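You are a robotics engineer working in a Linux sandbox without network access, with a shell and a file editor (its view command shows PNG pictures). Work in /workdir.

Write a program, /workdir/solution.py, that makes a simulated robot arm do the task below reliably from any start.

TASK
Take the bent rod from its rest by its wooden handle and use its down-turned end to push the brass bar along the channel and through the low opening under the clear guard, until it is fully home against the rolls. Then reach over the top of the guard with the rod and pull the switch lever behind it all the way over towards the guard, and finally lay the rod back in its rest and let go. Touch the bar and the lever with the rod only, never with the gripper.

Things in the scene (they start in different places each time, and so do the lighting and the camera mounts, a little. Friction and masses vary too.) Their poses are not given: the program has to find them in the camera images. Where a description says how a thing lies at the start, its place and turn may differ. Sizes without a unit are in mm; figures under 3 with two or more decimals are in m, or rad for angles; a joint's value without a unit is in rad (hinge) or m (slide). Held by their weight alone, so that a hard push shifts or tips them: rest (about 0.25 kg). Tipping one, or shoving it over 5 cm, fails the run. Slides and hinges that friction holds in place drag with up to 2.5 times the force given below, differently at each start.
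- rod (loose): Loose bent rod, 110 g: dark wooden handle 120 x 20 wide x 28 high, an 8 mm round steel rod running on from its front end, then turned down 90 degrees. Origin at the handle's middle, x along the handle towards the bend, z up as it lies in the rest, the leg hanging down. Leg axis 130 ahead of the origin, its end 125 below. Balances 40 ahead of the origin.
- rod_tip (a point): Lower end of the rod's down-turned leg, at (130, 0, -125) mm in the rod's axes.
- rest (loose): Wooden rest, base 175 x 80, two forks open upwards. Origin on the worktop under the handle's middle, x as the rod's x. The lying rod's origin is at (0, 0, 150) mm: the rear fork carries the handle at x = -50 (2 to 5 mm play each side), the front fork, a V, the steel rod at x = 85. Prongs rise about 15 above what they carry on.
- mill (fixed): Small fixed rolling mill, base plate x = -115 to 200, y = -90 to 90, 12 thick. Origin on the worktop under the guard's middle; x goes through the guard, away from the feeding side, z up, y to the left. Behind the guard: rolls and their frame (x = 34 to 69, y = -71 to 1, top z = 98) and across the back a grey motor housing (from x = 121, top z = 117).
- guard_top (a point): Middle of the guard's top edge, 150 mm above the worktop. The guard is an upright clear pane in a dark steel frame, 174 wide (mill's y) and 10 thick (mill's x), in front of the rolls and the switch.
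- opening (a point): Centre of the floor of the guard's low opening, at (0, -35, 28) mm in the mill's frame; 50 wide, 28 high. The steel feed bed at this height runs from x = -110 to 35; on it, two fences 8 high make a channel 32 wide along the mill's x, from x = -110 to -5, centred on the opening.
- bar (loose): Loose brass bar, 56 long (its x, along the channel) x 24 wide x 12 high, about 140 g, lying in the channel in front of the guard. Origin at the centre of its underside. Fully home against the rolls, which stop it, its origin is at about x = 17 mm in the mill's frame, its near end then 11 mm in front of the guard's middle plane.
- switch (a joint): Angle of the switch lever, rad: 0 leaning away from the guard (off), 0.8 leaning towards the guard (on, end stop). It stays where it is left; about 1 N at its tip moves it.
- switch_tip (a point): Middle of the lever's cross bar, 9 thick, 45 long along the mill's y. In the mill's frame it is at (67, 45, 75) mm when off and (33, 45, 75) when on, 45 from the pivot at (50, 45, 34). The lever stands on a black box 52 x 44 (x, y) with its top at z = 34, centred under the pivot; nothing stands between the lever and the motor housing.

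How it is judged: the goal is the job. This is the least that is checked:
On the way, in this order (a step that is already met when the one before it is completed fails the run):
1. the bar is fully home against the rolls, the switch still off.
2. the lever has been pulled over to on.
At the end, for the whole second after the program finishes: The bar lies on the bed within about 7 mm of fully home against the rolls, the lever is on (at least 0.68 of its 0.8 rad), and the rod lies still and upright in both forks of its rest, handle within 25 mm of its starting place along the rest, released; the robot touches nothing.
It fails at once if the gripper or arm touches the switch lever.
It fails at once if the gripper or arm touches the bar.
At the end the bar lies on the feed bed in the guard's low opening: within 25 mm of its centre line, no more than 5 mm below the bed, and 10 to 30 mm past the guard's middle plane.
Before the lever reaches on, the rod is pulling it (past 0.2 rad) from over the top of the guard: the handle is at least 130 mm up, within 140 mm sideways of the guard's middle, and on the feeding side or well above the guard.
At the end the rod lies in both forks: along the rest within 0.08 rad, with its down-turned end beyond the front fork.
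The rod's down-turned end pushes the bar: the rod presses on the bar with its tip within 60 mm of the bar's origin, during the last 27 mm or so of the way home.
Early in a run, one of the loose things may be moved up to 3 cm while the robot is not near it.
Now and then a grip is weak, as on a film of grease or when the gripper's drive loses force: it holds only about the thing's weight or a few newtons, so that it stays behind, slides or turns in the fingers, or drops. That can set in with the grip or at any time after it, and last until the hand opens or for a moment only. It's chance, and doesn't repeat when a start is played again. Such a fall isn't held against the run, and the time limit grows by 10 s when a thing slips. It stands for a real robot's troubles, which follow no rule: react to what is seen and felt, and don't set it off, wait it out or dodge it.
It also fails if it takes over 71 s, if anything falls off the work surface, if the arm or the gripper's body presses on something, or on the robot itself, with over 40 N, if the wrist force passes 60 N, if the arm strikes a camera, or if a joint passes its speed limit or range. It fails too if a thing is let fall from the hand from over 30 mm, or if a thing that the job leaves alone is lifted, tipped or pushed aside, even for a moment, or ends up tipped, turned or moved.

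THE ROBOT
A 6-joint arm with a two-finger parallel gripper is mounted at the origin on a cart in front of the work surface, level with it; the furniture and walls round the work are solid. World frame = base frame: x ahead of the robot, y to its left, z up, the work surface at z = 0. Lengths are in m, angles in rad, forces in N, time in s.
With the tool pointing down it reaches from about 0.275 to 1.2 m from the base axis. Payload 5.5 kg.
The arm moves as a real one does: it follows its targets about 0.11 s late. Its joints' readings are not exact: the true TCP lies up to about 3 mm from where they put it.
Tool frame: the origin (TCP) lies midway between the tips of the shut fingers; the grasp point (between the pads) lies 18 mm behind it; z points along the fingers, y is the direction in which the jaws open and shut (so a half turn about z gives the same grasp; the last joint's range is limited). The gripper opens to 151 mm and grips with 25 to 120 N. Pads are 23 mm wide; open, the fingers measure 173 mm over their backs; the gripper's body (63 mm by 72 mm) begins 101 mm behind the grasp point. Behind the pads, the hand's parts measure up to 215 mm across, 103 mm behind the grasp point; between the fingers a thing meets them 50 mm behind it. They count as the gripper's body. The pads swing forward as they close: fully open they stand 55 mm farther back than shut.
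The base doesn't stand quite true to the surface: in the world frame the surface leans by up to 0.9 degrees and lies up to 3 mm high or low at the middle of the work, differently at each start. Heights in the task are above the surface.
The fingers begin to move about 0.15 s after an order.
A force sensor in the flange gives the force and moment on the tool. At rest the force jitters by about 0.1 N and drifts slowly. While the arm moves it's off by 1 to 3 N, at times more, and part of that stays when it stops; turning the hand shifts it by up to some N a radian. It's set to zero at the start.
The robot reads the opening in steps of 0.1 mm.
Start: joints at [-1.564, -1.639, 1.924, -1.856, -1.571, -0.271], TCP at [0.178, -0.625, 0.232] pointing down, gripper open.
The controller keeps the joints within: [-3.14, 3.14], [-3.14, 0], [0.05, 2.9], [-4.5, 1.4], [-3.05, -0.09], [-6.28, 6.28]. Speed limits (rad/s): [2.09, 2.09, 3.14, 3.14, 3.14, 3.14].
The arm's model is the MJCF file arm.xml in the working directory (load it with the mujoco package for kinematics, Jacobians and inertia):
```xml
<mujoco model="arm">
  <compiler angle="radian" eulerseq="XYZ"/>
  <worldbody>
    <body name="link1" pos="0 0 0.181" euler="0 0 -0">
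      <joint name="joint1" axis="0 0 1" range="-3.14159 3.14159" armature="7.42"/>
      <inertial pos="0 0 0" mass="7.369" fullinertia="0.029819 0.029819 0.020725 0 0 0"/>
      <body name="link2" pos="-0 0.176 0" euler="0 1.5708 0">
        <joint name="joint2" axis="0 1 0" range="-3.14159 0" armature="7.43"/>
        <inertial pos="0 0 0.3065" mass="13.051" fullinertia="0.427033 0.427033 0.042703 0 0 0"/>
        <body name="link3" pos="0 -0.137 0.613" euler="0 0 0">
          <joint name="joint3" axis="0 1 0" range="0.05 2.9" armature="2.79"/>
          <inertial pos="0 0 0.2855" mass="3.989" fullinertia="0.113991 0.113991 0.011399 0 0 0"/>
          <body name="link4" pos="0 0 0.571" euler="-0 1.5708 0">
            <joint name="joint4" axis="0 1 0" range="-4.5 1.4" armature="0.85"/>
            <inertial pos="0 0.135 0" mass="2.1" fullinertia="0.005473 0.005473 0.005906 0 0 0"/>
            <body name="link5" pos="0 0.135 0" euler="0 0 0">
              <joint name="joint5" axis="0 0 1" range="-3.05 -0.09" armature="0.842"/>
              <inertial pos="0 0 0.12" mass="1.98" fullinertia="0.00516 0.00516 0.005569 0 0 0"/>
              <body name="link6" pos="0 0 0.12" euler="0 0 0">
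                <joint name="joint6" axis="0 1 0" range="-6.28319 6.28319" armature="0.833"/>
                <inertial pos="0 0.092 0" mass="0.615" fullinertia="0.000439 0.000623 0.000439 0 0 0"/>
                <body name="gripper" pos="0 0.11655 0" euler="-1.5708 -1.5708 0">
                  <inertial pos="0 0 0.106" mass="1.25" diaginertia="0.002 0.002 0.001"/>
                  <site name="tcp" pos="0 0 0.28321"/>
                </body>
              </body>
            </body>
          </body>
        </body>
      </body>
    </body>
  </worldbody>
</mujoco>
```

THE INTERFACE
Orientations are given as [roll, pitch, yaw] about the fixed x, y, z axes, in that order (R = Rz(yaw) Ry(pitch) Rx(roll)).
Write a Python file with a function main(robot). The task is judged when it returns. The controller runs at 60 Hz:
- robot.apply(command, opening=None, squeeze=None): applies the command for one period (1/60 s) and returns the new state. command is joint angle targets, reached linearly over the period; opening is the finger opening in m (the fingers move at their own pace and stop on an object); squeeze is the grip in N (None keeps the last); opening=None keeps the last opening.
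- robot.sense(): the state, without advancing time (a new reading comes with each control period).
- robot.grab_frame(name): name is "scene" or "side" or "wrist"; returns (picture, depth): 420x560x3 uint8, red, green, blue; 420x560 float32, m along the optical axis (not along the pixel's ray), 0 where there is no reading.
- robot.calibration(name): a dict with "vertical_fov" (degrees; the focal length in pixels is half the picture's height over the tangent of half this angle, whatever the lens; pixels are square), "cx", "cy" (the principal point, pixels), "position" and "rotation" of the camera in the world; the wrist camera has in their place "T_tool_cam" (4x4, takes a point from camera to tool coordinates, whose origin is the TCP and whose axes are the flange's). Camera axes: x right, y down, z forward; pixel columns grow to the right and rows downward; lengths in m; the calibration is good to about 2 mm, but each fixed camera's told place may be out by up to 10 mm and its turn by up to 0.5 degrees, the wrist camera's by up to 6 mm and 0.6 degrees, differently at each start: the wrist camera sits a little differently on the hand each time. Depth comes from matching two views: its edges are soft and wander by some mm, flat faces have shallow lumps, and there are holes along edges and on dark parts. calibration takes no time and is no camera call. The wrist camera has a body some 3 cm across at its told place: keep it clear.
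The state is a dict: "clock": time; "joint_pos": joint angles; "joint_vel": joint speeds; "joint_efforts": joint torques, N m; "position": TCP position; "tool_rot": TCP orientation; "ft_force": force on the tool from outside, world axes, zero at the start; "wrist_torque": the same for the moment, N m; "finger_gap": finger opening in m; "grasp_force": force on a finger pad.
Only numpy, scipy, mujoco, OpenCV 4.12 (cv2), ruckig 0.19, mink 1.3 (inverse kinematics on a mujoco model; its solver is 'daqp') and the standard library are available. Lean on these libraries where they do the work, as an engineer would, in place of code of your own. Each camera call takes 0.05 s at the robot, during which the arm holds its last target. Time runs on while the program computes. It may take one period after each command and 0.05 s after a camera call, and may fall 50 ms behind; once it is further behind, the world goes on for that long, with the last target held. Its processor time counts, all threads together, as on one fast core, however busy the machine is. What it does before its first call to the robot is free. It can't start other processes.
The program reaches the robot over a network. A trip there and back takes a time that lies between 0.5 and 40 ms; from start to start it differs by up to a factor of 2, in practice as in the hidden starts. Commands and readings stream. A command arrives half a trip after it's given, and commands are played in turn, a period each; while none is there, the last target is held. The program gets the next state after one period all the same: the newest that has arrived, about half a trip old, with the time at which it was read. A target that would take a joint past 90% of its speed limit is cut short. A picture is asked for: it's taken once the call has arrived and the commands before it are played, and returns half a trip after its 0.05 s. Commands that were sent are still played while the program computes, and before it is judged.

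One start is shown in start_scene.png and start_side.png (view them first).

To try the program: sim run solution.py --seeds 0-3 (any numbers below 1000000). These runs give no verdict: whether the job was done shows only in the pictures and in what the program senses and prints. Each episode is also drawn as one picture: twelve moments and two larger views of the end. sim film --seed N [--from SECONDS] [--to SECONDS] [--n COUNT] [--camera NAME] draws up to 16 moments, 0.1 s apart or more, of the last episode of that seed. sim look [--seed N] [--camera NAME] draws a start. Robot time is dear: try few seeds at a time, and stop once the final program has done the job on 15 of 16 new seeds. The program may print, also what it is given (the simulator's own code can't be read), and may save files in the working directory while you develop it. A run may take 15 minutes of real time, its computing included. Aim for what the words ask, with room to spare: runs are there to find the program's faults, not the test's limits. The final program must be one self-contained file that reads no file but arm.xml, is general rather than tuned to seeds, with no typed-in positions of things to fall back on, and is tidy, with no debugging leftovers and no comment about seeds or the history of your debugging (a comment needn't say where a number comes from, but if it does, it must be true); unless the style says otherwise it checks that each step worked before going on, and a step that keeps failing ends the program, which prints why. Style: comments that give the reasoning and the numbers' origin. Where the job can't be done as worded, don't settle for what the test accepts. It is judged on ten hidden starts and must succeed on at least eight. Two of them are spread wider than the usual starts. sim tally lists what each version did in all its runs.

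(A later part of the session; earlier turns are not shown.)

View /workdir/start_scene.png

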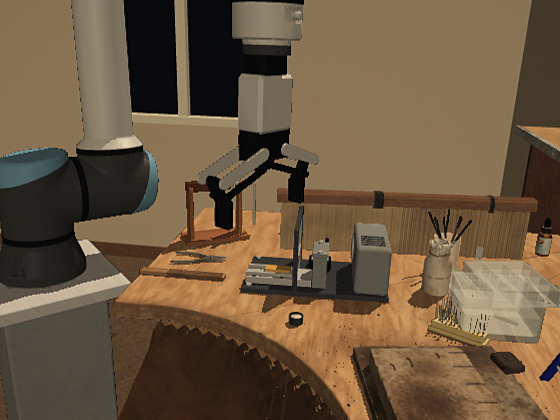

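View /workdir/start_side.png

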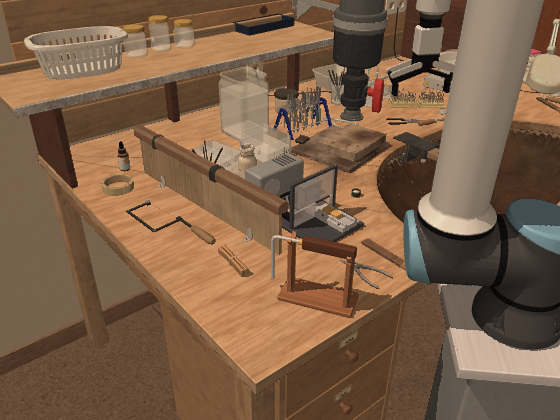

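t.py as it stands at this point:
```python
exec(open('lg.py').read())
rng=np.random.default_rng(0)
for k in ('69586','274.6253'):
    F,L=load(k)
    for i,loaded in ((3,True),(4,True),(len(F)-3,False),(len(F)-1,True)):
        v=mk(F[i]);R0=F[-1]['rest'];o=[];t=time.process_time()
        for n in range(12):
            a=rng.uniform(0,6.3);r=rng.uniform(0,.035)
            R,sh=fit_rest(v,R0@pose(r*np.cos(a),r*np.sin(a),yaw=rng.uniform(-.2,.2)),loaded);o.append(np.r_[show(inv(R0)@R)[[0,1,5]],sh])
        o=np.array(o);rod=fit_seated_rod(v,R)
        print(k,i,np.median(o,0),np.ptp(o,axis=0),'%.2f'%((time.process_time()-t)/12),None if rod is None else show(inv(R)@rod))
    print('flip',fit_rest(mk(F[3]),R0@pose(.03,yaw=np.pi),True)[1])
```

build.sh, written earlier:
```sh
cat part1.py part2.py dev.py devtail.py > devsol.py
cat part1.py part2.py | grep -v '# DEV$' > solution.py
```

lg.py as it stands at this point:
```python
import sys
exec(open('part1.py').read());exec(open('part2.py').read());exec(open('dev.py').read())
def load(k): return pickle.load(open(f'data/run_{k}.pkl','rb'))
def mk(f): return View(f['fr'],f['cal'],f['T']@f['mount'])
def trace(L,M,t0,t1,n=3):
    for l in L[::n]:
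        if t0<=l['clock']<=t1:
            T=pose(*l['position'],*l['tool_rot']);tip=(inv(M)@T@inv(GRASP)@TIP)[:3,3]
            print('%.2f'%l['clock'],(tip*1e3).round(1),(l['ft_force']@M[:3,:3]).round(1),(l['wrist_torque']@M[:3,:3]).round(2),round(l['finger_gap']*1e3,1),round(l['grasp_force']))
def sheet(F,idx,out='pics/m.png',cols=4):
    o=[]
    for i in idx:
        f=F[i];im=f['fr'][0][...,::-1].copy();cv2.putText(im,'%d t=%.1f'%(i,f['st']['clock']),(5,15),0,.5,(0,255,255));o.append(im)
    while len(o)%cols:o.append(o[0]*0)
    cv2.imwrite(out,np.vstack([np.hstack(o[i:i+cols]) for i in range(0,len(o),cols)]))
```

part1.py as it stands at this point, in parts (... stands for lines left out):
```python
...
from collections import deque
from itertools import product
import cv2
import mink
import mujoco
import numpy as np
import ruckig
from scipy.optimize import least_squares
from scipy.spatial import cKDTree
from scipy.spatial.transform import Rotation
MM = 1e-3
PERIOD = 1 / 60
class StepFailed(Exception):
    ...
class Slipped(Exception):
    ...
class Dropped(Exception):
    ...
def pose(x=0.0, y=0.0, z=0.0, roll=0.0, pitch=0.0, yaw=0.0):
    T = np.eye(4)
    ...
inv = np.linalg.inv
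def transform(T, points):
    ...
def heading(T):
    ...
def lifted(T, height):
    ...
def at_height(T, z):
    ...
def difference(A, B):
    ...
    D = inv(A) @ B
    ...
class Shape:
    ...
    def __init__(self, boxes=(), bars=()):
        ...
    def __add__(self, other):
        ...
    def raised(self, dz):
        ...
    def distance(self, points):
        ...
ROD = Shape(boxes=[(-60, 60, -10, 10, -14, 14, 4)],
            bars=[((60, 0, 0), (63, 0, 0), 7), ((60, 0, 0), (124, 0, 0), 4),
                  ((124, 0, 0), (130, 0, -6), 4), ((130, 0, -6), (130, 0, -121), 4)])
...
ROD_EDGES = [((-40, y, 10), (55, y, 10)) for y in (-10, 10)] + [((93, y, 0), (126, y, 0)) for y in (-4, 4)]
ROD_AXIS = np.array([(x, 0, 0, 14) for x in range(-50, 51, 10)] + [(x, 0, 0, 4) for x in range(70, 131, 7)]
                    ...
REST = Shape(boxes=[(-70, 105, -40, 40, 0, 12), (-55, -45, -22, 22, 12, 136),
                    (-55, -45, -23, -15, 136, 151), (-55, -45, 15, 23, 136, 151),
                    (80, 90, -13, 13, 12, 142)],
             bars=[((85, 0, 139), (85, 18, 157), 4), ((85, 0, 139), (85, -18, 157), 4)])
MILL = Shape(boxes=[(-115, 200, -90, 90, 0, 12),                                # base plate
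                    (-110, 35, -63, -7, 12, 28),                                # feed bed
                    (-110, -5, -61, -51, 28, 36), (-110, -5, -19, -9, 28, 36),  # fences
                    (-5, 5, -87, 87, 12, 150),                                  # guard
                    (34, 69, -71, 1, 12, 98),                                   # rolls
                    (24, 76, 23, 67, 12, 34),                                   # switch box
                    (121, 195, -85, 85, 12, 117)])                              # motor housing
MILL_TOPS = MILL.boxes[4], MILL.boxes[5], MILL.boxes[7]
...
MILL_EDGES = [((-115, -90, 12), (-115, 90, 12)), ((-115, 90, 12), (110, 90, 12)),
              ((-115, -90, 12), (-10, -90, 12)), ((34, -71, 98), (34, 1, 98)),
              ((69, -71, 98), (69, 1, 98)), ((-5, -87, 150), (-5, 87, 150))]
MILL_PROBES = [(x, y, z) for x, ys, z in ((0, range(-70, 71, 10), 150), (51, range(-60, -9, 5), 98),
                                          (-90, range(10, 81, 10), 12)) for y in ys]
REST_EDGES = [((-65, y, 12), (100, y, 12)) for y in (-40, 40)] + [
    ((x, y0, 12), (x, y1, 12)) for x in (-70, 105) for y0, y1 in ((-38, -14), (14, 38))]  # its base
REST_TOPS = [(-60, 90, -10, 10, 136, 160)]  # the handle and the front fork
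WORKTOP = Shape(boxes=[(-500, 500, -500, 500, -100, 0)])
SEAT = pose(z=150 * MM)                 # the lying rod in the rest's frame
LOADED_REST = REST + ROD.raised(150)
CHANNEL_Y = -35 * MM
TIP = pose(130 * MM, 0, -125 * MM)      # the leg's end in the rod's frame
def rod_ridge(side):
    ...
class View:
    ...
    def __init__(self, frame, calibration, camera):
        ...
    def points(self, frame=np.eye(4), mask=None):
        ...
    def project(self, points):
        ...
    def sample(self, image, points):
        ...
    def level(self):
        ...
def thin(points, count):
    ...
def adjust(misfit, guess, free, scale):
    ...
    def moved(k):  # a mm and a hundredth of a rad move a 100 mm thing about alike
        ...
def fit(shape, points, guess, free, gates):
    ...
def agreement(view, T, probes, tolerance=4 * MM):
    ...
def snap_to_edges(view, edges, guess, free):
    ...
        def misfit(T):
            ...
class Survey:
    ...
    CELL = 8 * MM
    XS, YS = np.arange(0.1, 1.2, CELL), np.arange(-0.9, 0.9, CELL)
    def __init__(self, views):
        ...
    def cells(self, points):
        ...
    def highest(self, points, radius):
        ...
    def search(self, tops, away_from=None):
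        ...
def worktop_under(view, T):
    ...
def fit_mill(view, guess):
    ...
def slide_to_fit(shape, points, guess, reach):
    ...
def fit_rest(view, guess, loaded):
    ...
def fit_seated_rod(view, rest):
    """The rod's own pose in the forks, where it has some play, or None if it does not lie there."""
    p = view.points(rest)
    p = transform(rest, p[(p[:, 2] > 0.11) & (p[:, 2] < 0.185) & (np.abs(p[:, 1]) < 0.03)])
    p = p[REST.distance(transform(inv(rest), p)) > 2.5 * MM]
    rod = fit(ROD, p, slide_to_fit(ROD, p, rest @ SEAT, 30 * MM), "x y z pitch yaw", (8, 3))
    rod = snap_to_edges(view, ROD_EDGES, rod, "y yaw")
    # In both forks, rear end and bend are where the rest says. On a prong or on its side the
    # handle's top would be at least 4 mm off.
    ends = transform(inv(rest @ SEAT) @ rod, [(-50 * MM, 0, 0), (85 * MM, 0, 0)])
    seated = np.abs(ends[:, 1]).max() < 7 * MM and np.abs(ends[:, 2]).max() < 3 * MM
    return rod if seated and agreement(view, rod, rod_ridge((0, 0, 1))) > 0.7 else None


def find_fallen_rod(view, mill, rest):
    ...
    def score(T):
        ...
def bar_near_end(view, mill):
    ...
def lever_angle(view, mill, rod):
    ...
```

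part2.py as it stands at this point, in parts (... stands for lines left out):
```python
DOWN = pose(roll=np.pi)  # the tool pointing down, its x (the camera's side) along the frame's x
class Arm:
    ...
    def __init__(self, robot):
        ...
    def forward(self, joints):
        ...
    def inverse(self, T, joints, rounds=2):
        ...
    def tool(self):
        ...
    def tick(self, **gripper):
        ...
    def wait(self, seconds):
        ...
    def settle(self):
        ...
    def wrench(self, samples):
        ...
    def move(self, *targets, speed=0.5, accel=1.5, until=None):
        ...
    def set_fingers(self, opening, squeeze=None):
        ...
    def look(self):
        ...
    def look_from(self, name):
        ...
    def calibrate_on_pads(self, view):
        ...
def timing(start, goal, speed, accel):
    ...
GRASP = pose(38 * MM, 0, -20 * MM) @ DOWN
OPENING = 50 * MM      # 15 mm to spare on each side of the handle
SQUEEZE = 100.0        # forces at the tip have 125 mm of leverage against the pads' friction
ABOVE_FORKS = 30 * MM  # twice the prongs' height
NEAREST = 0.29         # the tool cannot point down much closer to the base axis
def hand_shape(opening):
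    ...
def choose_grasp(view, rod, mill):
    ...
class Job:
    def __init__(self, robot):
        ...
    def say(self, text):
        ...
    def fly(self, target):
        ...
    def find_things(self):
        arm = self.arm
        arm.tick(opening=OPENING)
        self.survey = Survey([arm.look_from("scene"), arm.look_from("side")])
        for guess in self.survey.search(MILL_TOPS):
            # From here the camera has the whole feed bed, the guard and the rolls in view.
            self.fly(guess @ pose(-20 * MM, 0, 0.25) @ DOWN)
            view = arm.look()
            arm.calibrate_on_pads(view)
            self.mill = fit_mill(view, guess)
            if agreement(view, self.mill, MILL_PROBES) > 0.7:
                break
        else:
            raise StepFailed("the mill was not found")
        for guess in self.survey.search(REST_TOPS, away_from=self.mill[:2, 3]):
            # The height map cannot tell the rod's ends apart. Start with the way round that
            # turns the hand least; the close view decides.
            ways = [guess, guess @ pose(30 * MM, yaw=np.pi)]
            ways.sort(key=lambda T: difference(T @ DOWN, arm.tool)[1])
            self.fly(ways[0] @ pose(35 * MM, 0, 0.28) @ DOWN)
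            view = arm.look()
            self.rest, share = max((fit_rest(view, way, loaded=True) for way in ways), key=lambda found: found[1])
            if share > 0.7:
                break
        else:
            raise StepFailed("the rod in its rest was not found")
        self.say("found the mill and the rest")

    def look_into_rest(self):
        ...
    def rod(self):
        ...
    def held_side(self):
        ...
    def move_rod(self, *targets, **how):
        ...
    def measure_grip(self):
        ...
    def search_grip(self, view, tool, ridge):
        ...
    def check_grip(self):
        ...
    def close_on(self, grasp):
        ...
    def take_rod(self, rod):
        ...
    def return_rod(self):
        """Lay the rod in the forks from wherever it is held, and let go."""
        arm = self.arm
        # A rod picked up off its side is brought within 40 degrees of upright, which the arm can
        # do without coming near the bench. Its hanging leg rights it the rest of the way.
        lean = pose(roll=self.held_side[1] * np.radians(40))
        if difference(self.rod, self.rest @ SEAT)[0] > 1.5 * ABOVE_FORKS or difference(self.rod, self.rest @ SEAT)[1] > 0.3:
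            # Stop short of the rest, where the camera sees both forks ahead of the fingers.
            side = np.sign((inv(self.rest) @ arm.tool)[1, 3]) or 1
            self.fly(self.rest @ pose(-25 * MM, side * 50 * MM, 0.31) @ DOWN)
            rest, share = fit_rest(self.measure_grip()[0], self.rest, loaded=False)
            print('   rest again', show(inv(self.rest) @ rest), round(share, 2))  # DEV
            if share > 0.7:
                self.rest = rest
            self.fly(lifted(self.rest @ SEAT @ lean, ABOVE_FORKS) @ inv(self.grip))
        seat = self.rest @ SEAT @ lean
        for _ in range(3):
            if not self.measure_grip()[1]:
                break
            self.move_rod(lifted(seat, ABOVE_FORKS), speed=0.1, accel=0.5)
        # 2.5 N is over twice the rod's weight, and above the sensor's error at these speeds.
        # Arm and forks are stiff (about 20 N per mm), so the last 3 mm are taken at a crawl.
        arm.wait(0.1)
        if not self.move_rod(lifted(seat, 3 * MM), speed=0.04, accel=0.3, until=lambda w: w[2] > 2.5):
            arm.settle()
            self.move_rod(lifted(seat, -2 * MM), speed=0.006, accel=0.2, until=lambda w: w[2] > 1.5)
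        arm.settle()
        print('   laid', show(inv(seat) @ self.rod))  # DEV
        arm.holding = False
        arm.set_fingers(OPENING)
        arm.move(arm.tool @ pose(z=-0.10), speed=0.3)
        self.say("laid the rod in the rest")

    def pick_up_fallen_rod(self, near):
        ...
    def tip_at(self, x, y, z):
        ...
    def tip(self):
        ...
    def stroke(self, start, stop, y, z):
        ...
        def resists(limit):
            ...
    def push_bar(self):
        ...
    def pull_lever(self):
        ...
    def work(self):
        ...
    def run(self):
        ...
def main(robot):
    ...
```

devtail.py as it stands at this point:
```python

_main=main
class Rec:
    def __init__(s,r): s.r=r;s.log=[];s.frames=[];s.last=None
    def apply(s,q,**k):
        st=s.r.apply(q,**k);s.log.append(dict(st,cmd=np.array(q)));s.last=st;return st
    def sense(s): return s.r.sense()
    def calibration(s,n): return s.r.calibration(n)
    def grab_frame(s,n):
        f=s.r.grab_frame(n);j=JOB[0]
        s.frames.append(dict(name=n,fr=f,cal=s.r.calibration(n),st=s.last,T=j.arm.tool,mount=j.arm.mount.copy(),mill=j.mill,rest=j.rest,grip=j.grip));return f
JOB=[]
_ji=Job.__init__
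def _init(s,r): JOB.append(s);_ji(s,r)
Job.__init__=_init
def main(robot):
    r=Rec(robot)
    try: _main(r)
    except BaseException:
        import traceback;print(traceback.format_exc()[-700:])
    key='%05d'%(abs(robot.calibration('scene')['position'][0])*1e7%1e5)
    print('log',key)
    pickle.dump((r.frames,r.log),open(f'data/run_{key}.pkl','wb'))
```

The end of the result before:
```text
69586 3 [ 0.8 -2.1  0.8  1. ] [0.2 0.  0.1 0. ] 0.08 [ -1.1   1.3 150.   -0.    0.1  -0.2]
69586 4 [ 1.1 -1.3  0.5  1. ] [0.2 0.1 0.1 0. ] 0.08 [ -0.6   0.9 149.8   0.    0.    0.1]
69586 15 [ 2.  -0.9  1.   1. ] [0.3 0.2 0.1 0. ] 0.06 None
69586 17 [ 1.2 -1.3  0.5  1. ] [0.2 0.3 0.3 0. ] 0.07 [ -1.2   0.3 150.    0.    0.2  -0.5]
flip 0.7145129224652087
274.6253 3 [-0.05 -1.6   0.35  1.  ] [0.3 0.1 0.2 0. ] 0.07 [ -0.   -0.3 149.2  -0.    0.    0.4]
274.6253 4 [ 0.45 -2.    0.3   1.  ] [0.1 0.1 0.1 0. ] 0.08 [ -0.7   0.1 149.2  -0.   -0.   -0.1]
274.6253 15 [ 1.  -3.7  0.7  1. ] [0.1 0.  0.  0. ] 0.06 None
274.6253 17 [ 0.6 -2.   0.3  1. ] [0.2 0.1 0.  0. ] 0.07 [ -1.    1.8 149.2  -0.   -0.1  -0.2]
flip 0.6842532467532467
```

```bash
cd /workdir; cat > t.py <<'E'
exec(open('lg.py').read())
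o=[]
for k in ('69586','274.6253'):
    F,L=load(k);r=[]
    for i,loaded in ((4,True),(len(F)-3,False),(len(F)-1,True)):
        v=mk(F[i]);R,sh=fit_rest(v,F[-1]['rest'],loaded);rod=fit_seated_rod(v,R)
        im=overlay(v,[(REST,R,(255,255,0))]+([(ROD,rod,(0,255,0))] if loaded else []),3)
        c=int(v.project(R[None,:3,3]+[0,0,.07])[0][0,0]*3);r.append(im[130:1050,c-280:c+280])
    o.append(np.hstack(r))
cv2.imwrite('pics/m.png',np.vstack(o))
E
python t.py
```

View /workdir/pics/m.png

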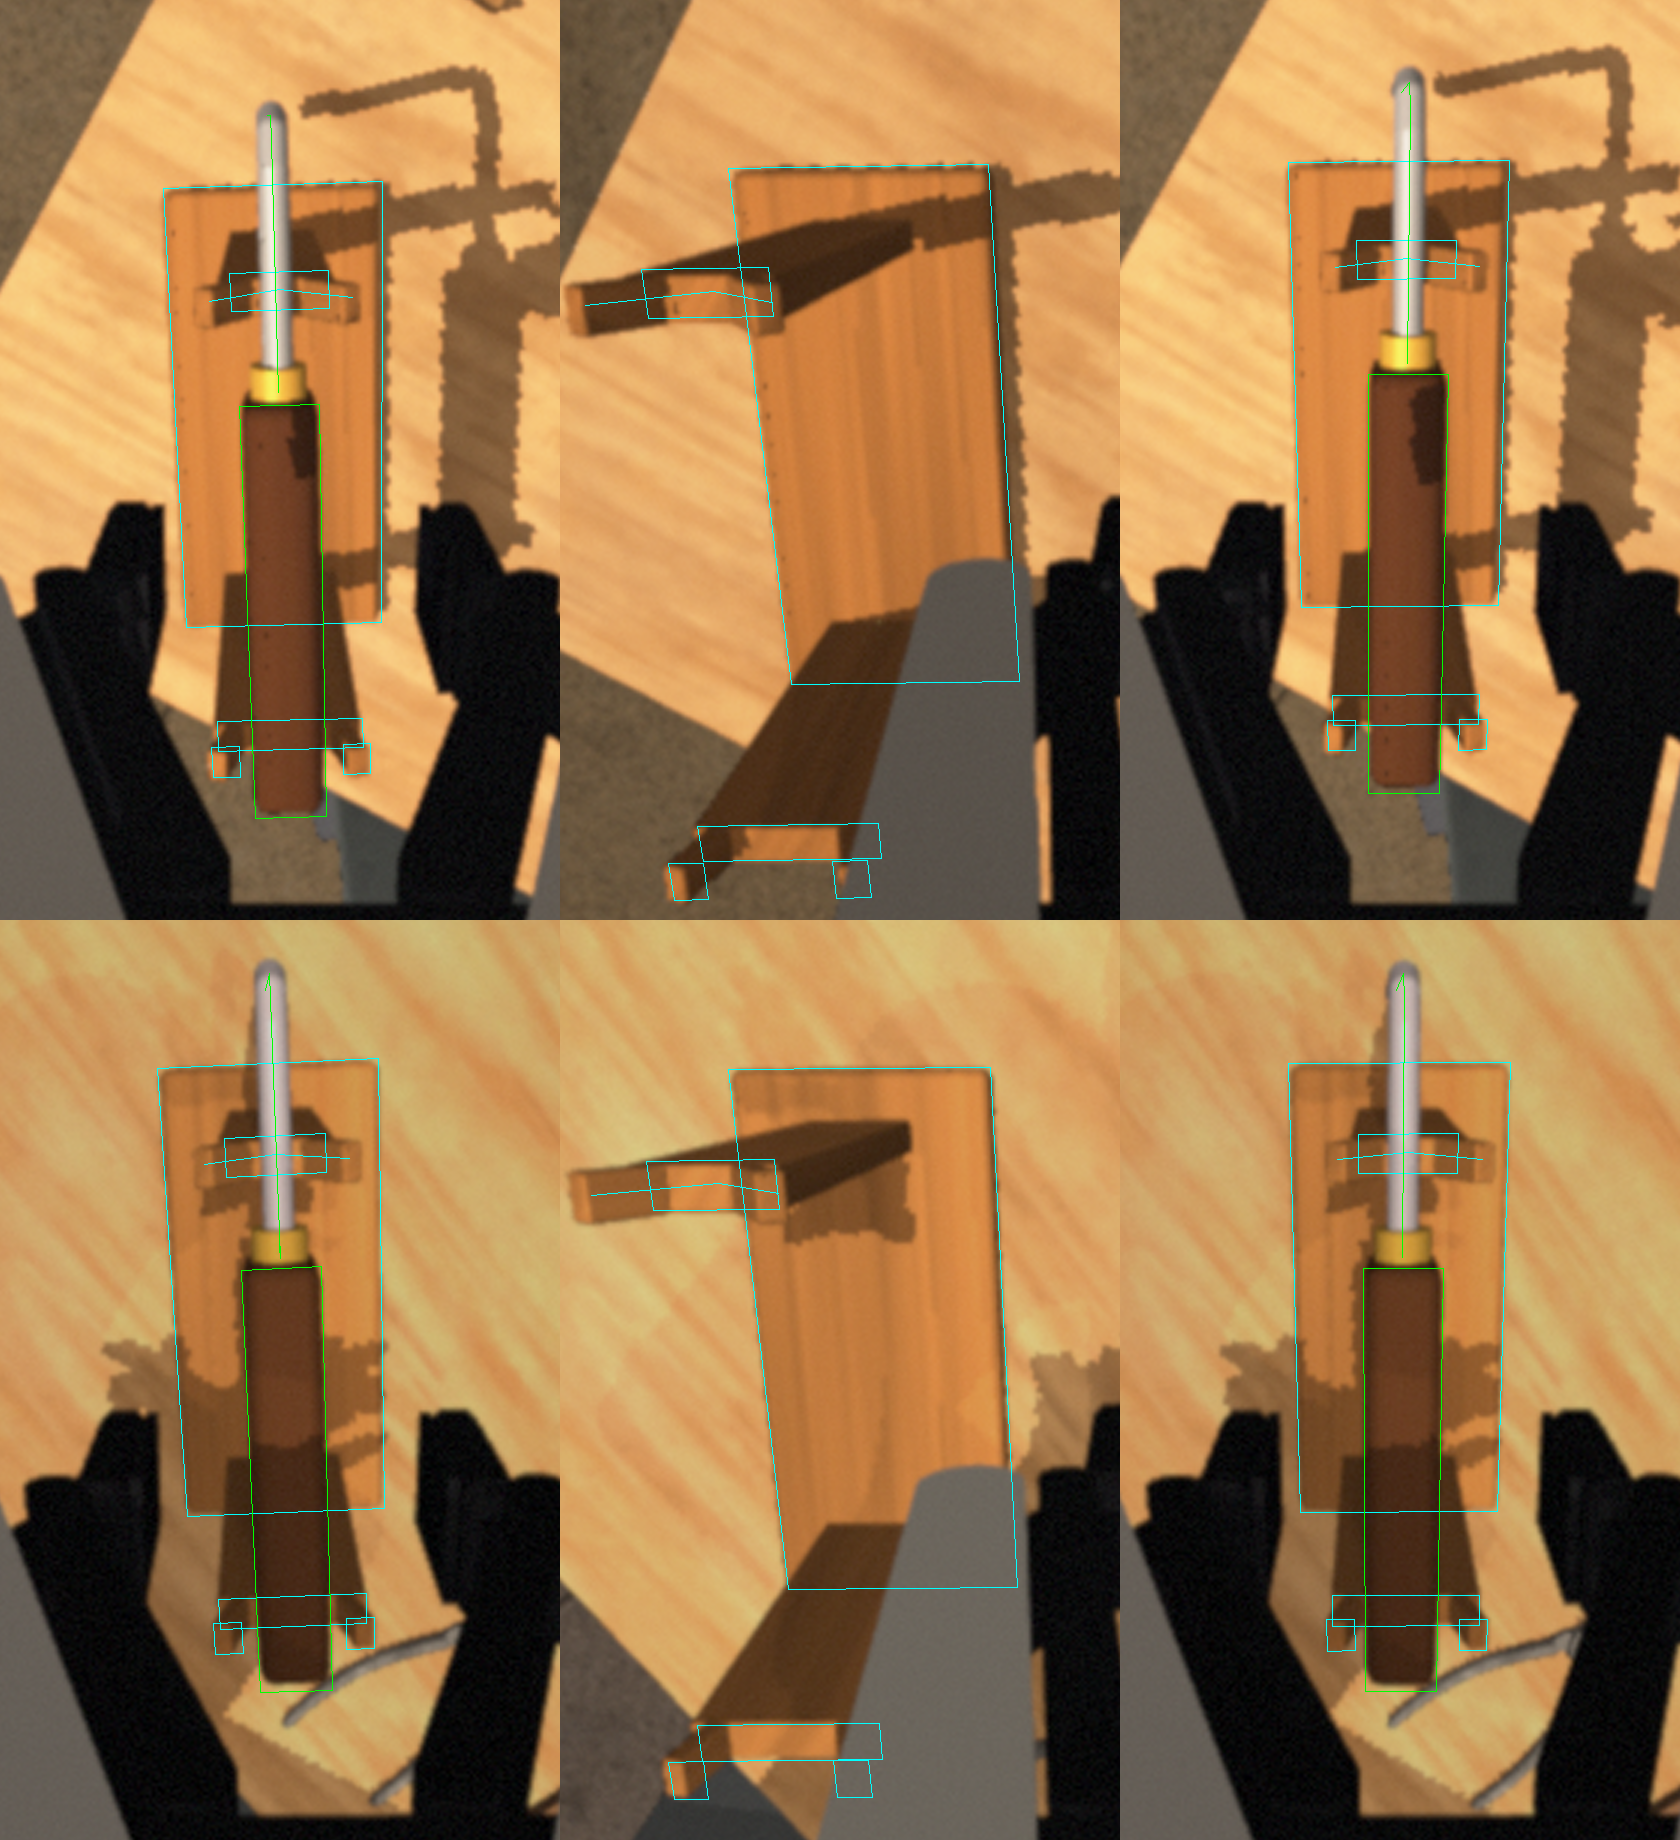

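```bash
cd /workdir; python - <<'E'
s=open('part1.py').read()
s=s.replace('''    return rod if seated and agreement(view, rod, rod_ridge((0, 0, 1))) > 0.7 else None
''','''    # An upright rod hides its own leg from above; a leaning one shows it to the side.
    q = view.points(rod, view.depth > 0)
    beside = (np.abs(q[:, 0] - 0.13) < 8 * MM) & (np.abs(q[:, 2] + 0.07) < 0.05) & (np.abs(np.abs(q[:, 1]) - 0.04) < 0.022)
    print('   beside', beside.sum(), round(agreement(view, rod, rod_ridge((0, 0, 1))), 2), ends.ravel() * 1e3)  # DEV
    return rod if seated and beside.sum() < 40 and agreement(view, rod, rod_ridge((0, 0, 1))) > 0.7 else None
''')
open('part1.py','w').write(s)
s=open('part2.py').read()
s=s.replace('''            if share > 0.7:
                self.rest = rest
            self.fly(lifted(self.rest @ SEAT @ lean''','''            # The earlier look from straight above is the better one, unless the rest has moved.
            shift, turn = difference(self.rest, rest)
            if share > 0.7 and (shift > 3 * MM or turn > 0.025):
                self.rest = rest
            self.fly(lifted(self.rest @ SEAT @ lean''')
open('part2.py','w').write(s)
s=open('devtail.py').read()
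s=s.replace("        st=s.r.apply(q,**k)","""        t=s.last['clock'] if s.last else 0
        for f in FAULT:
            if f[0]<=t<f[0]+f[1]: k['opening']=f[2] if f[2]>.005 else s.gap0+f[2];f[3:]=[1]
            elif len(f)>3 and f[3]==1: f[3]=2;k.setdefault('opening',0. if JOB[0].arm.holding else OPENING)
            elif t<f[0] and s.last: s.gap0=s.last['finger_gap']
        st=s.r.apply(q,**k)""")
s="\nFAULT=eval(open('fault.txt').read())\n"+s
open('devtail.py','w').write(s)
E
cat > r.sh <<'E'
echo "${2:-[]}" > fault.txt; sim run devsol.py --seeds $1 | grep -v -e match -e pads -e '  printed' -e ' run$'
E
sh build.sh; sh r.sh 7 "[[8.6,.35,.03]]"
```

```text
seed 7: ran (53.68 s, 1.79 s of it while the program computed)
  peaks (forces smoothed over 0.04 s; joint_speed as a share of its limit): {'wrist_N': 31.79, 'joint_speed': 0.58}
      3.6 s  found the mill and the rest
       beside 0 1.0 [-50.287   0.439   0.971  84.712   0.277   0.597]
       rest [523.4 -26.6   2.2   0.3   0.   -8.7] 1.0 rod [ -0.3   0.4 150.8  -0.    0.2  -0.1]
      7.0 s  took the rod
      9.3 s  the rod is out of the fingers
       fallen [ 582.2 -215.6  146.6    6.4    0.5  -39.5] 0.38 0.34
       fallen [ 581.9 -215.5  146.7    6.4    0.4  -39.1] 0.38 0.34
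       fallen [ 252.  -251.2    7.   -89.     0.8  -50.9] 0.94 1.0
       fallen [ 252.1 -251.2    6.9  -89.1    0.8  -50.9] 1.0 1.0
       fallen [ 253.7 -250.2    7.3  -89.3    1.   -51.4] 0.94 1.0
       fallen [ 253.7 -250.2    7.3  -89.3    1.   -51.4] 1.0 1.0
       fallen [ 315.2 -247.9   -3.4  -92.3   -0.7  129.8] 0.25 0.28
       fallen [ 314.9 -247.5   -3.4  -92.3   -0.7  129.8] 0.25 0.28
       grasp [ 38.   3.  -0. -90.   0.   0.] 0.038 [ 277.5 -279.9    3.7 -179.3    1.   -51.4]
       grip [ 36.3   3.3   0.  -90.    0.    0.3] 1.0 0.021471999999999998 104
     18.1 s  picked the rod up
       rest again [-1.3 -1.4 -1.2  0.   0.   0.1] 1.0
       laid [ 0.1 -1.5  2.1  0.   0.  -0. ]
     25.1 s  laid the rod in the rest
       beside 0 1.0 [-48.239   1.731   1.825  86.735  -0.594   0.504]
       rest [523.1 -27.    2.3   0.3  -0.   -8.2] 1.0 rod [  1.8   0.9 151.3  -0.    0.6  -1. ]
     28.6 s  took the rod
       bar -0.0685
       stroke end [-13.144 -34.934  31.63 ]
       bar -0.0105
     37.9 s  the bar is home
       lever 0.10262350824377009
       stroke end [39.358 55.967 58.195]
       lever 0.7832511287955112
     45.6 s  the switch is on
       rest again [-1.  -1.6 -1.2 -0.   0.   0.1] 1.0
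       laid [-0.   0.   1.2  0.   0.   0. ]
     51.7 s  laid the rod in the rest
       beside 0 1.0 [-50.239  -1.342   0.995  84.75    0.243   0.45 ]
       rest [523.3 -27.2   2.2   0.3  -0.   -8.3] 1.0 rod [ -0.2  -0.8 150.8   0.    0.2   0.7]
     52.0 s  done: bar home, switch on, rod in its rest
    log 81935
seed 7 drawn, picture: /workdir/pics/film_11_7.png
```

```bash
cd /workdir; sim film --seed 7 --from 8.4 --to 26 --n 16 --camera side; python - <<'E'
exec(open('lg.py').read())
F,L=load('81935');M=F[-1]['mill']
f=np.array([l['ft_force'] for l in L]);t=np.array([l['clock'] for l in L]);n=np.linalg.norm(f-f[0],axis=1)
from scipy.ndimage import median_filter
d=np.linalg.norm(f-median_filter(f,(61,1)),axis=1);print(np.c_[t,f][d>6])
print([(i,round(f['st']['clock'],1)) for i,f in enumerate(F)])
sheet(F,range(6,14))
E
```

View /workdir/pics/m.png

```text
picture: /workdir/pics/part_0_7.png
[[ 6.133 -7.866  3.131 16.036]
 [ 6.15  -5.651  3.048 15.851]
 [ 6.167 -0.964  1.462  6.737]
 [ 6.183 -2.739  1.961  6.322]
 [ 6.2   -2.747  1.771  6.62 ]
 [ 6.217 -2.875  1.925  6.73 ]
 [ 6.233 -3.115  1.903  6.939]
 [ 6.25  -2.998  1.947  6.979]
 [ 6.267 -2.827  1.743  7.097]
 [ 6.283 -3.027  1.772  6.703]
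 [ 6.3   -2.936  1.968  7.065]
 [ 6.317 -2.853  1.949  6.976]
 [ 6.333 -2.933  1.891  6.898]
 [ 6.35  -2.589  1.671  6.801]
 [ 6.367 -2.628  2.06   6.617]
 [17.092 -4.887 11.959 35.45 ]
 [17.108 -5.699 13.778 40.244]
 [17.125 -5.861 14.262 43.885]
 [17.142 -2.098  5.165 19.946]
 [17.158 -3.18   6.425 22.026]
 [17.175 -3.324  6.359 23.517]
 [17.192 -3.119  6.435 23.494]
 [17.208 -3.021  6.352 23.494]
 [17.225 -3.44   6.76  23.681]
 [17.242 -3.179  6.617 23.46 ]
 [17.258 -3.152  6.303 23.32 ]
 [17.275 -3.11   6.371 23.233]
 [17.292 -2.964  6.421 23.531]
 [17.308 -3.108  6.301 23.443]
 [17.325 -2.829  6.392 23.251]
 [17.342 -3.017  6.166 22.768]
 [17.358 -2.753  5.426 21.099]
 [17.375 -2.064  3.951 17.845]
 [17.392 -0.677  1.641 12.954]
 [17.408  0.657 -1.675  5.706]
 [27.833 -7.801  0.795 16.067]
 [27.85  -6.25   1.798 16.367]
 [27.867 -1.005  0.884  7.143]
 [27.883 -2.987  0.84   6.84 ]
 [27.9   -2.923  1.028  7.26 ]
 [27.917 -3.04   0.833  7.162]
 [27.933 -2.883  0.848  7.312]
 [27.95  -2.9    0.836  7.332]
 [27.967 -2.841  1.022  7.104]
 [27.983 -3.101  1.119  7.182]
 [28.    -3.153  1.185  7.38 ]
 [28.017 -2.944  1.069  7.092]
 [28.033 -2.861  0.828  7.442]
 [28.05  -3.178  1.226  7.355]
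 [28.067 -2.697  1.115  7.013]
 [50.525 -4.736  1.603  6.216]
 [50.542 -4.949  1.97   7.243]
 [50.558 -5.246  1.983  8.35 ]
 [50.575 -5.174  2.082  9.269]
 [50.592 -4.78   1.671  6.932]]
[(0, 0.0), (1, 0.0), (2, 2.0), (3, 3.6), (4, 4.6), (5, 7.0), (6, 9.3), (7, 11.1), (8, 12.3), (9, 13.5), (10, 18.1), (11, 20.1), (12, 21.9), (13, 26.3), (14, 28.6), (15, 31.0), (16, 31.9), (17, 33.6), (18, 34.5), (19, 35.3), (20, 36.6), (21, 37.9), (22, 39.9), (23, 42.2), (24, 43.1), (25, 44.5), (26, 45.6), (27, 47.2), (28, 48.8), (29, 52.0)]
```

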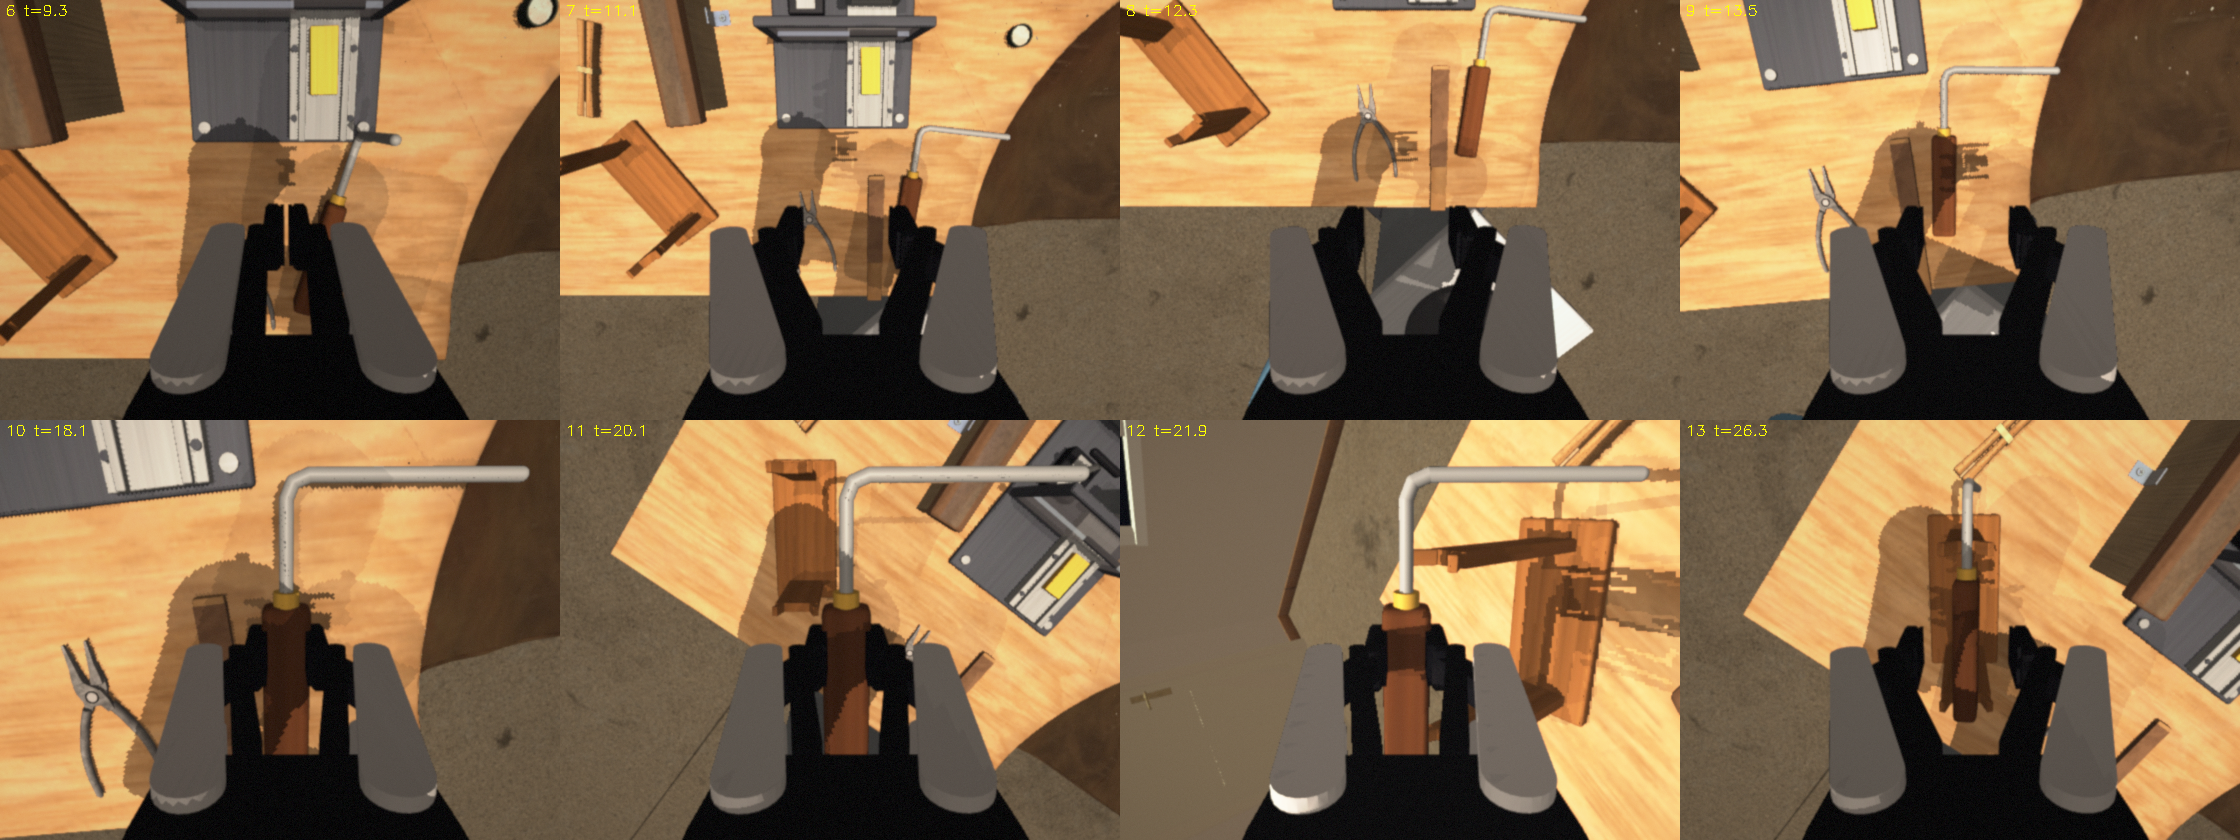

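```bash
cd /workdir; cat > t.py <<'E'
exec(open('lg.py').read())
from t2 import sc
o=[]
for k,idx in (('81935',(22,26)),('69586',(14,))):
  F,L=load(k)
  for i in idx:
    f=F[i];v=mk(f);M=f['mill'];m=v.depth>0;p=v.points(M,m);C=v.rgb[m];s=(abs(p[:,1]-.045)<.025)&(p[:,2]<.1)
    q=v.project(transform(M,[[.05,.045,.07]]))[0][0].astype(int);y0=max(q[1]-55,0)
    a=cv2.resize(v.rgb[y0:y0+110,q[0]-55:q[0]+55,::-1],(440,440));d=cv2.resize(cv2.applyColorMap(np.clip((v.depth[y0:y0+110,q[0]-55:q[0]+55]-.28)*1800,0,255).astype(np.uint8),cv2.COLORMAP_TURBO),(440,440),interpolation=0)
    o.append(np.hstack([a,d,cv2.resize(sc(p[s],C[s]+80,0,2,0,.1,0,.1),(440,440))]))
cv2.imwrite('pics/m.png',np.vstack(o))
E
cat > t2.py <<'E'
import numpy as np,cv2
def sc(W,C,a,b,x0,x1,y0,y1,res=.00025):
    im=np.full((int((y1-y0)/res),int((x1-x0)/res),3),(90,60,30),np.uint8)
    for g in np.arange(-.3,.3,.01):
        c=(160,160,160) if abs(g)<1e-6 else (110,80,50)
        cv2.line(im,(int((g-x0)/res),0),(int((g-x0)/res),9999),c);cv2.line(im,(0,int((y1-g)/res)),(9999,int((y1-g)/res)),c)
    i=((y1-W[:,b])/res).astype(int);j=((W[:,a]-x0)/res).astype(int)
    m=(i>=0)&(i<im.shape[0]-1)&(j>=0)&(j<im.shape[1]-1)
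    for di in (0,1):
        for dj in (0,1): im[i[m]+di,j[m]+dj]=np.clip(C[m][:,::-1]*1.3,0,255)
    return im
E
python t.py
```

View /workdir/pics/m.png

View /workdir/pics/part_0_7.png

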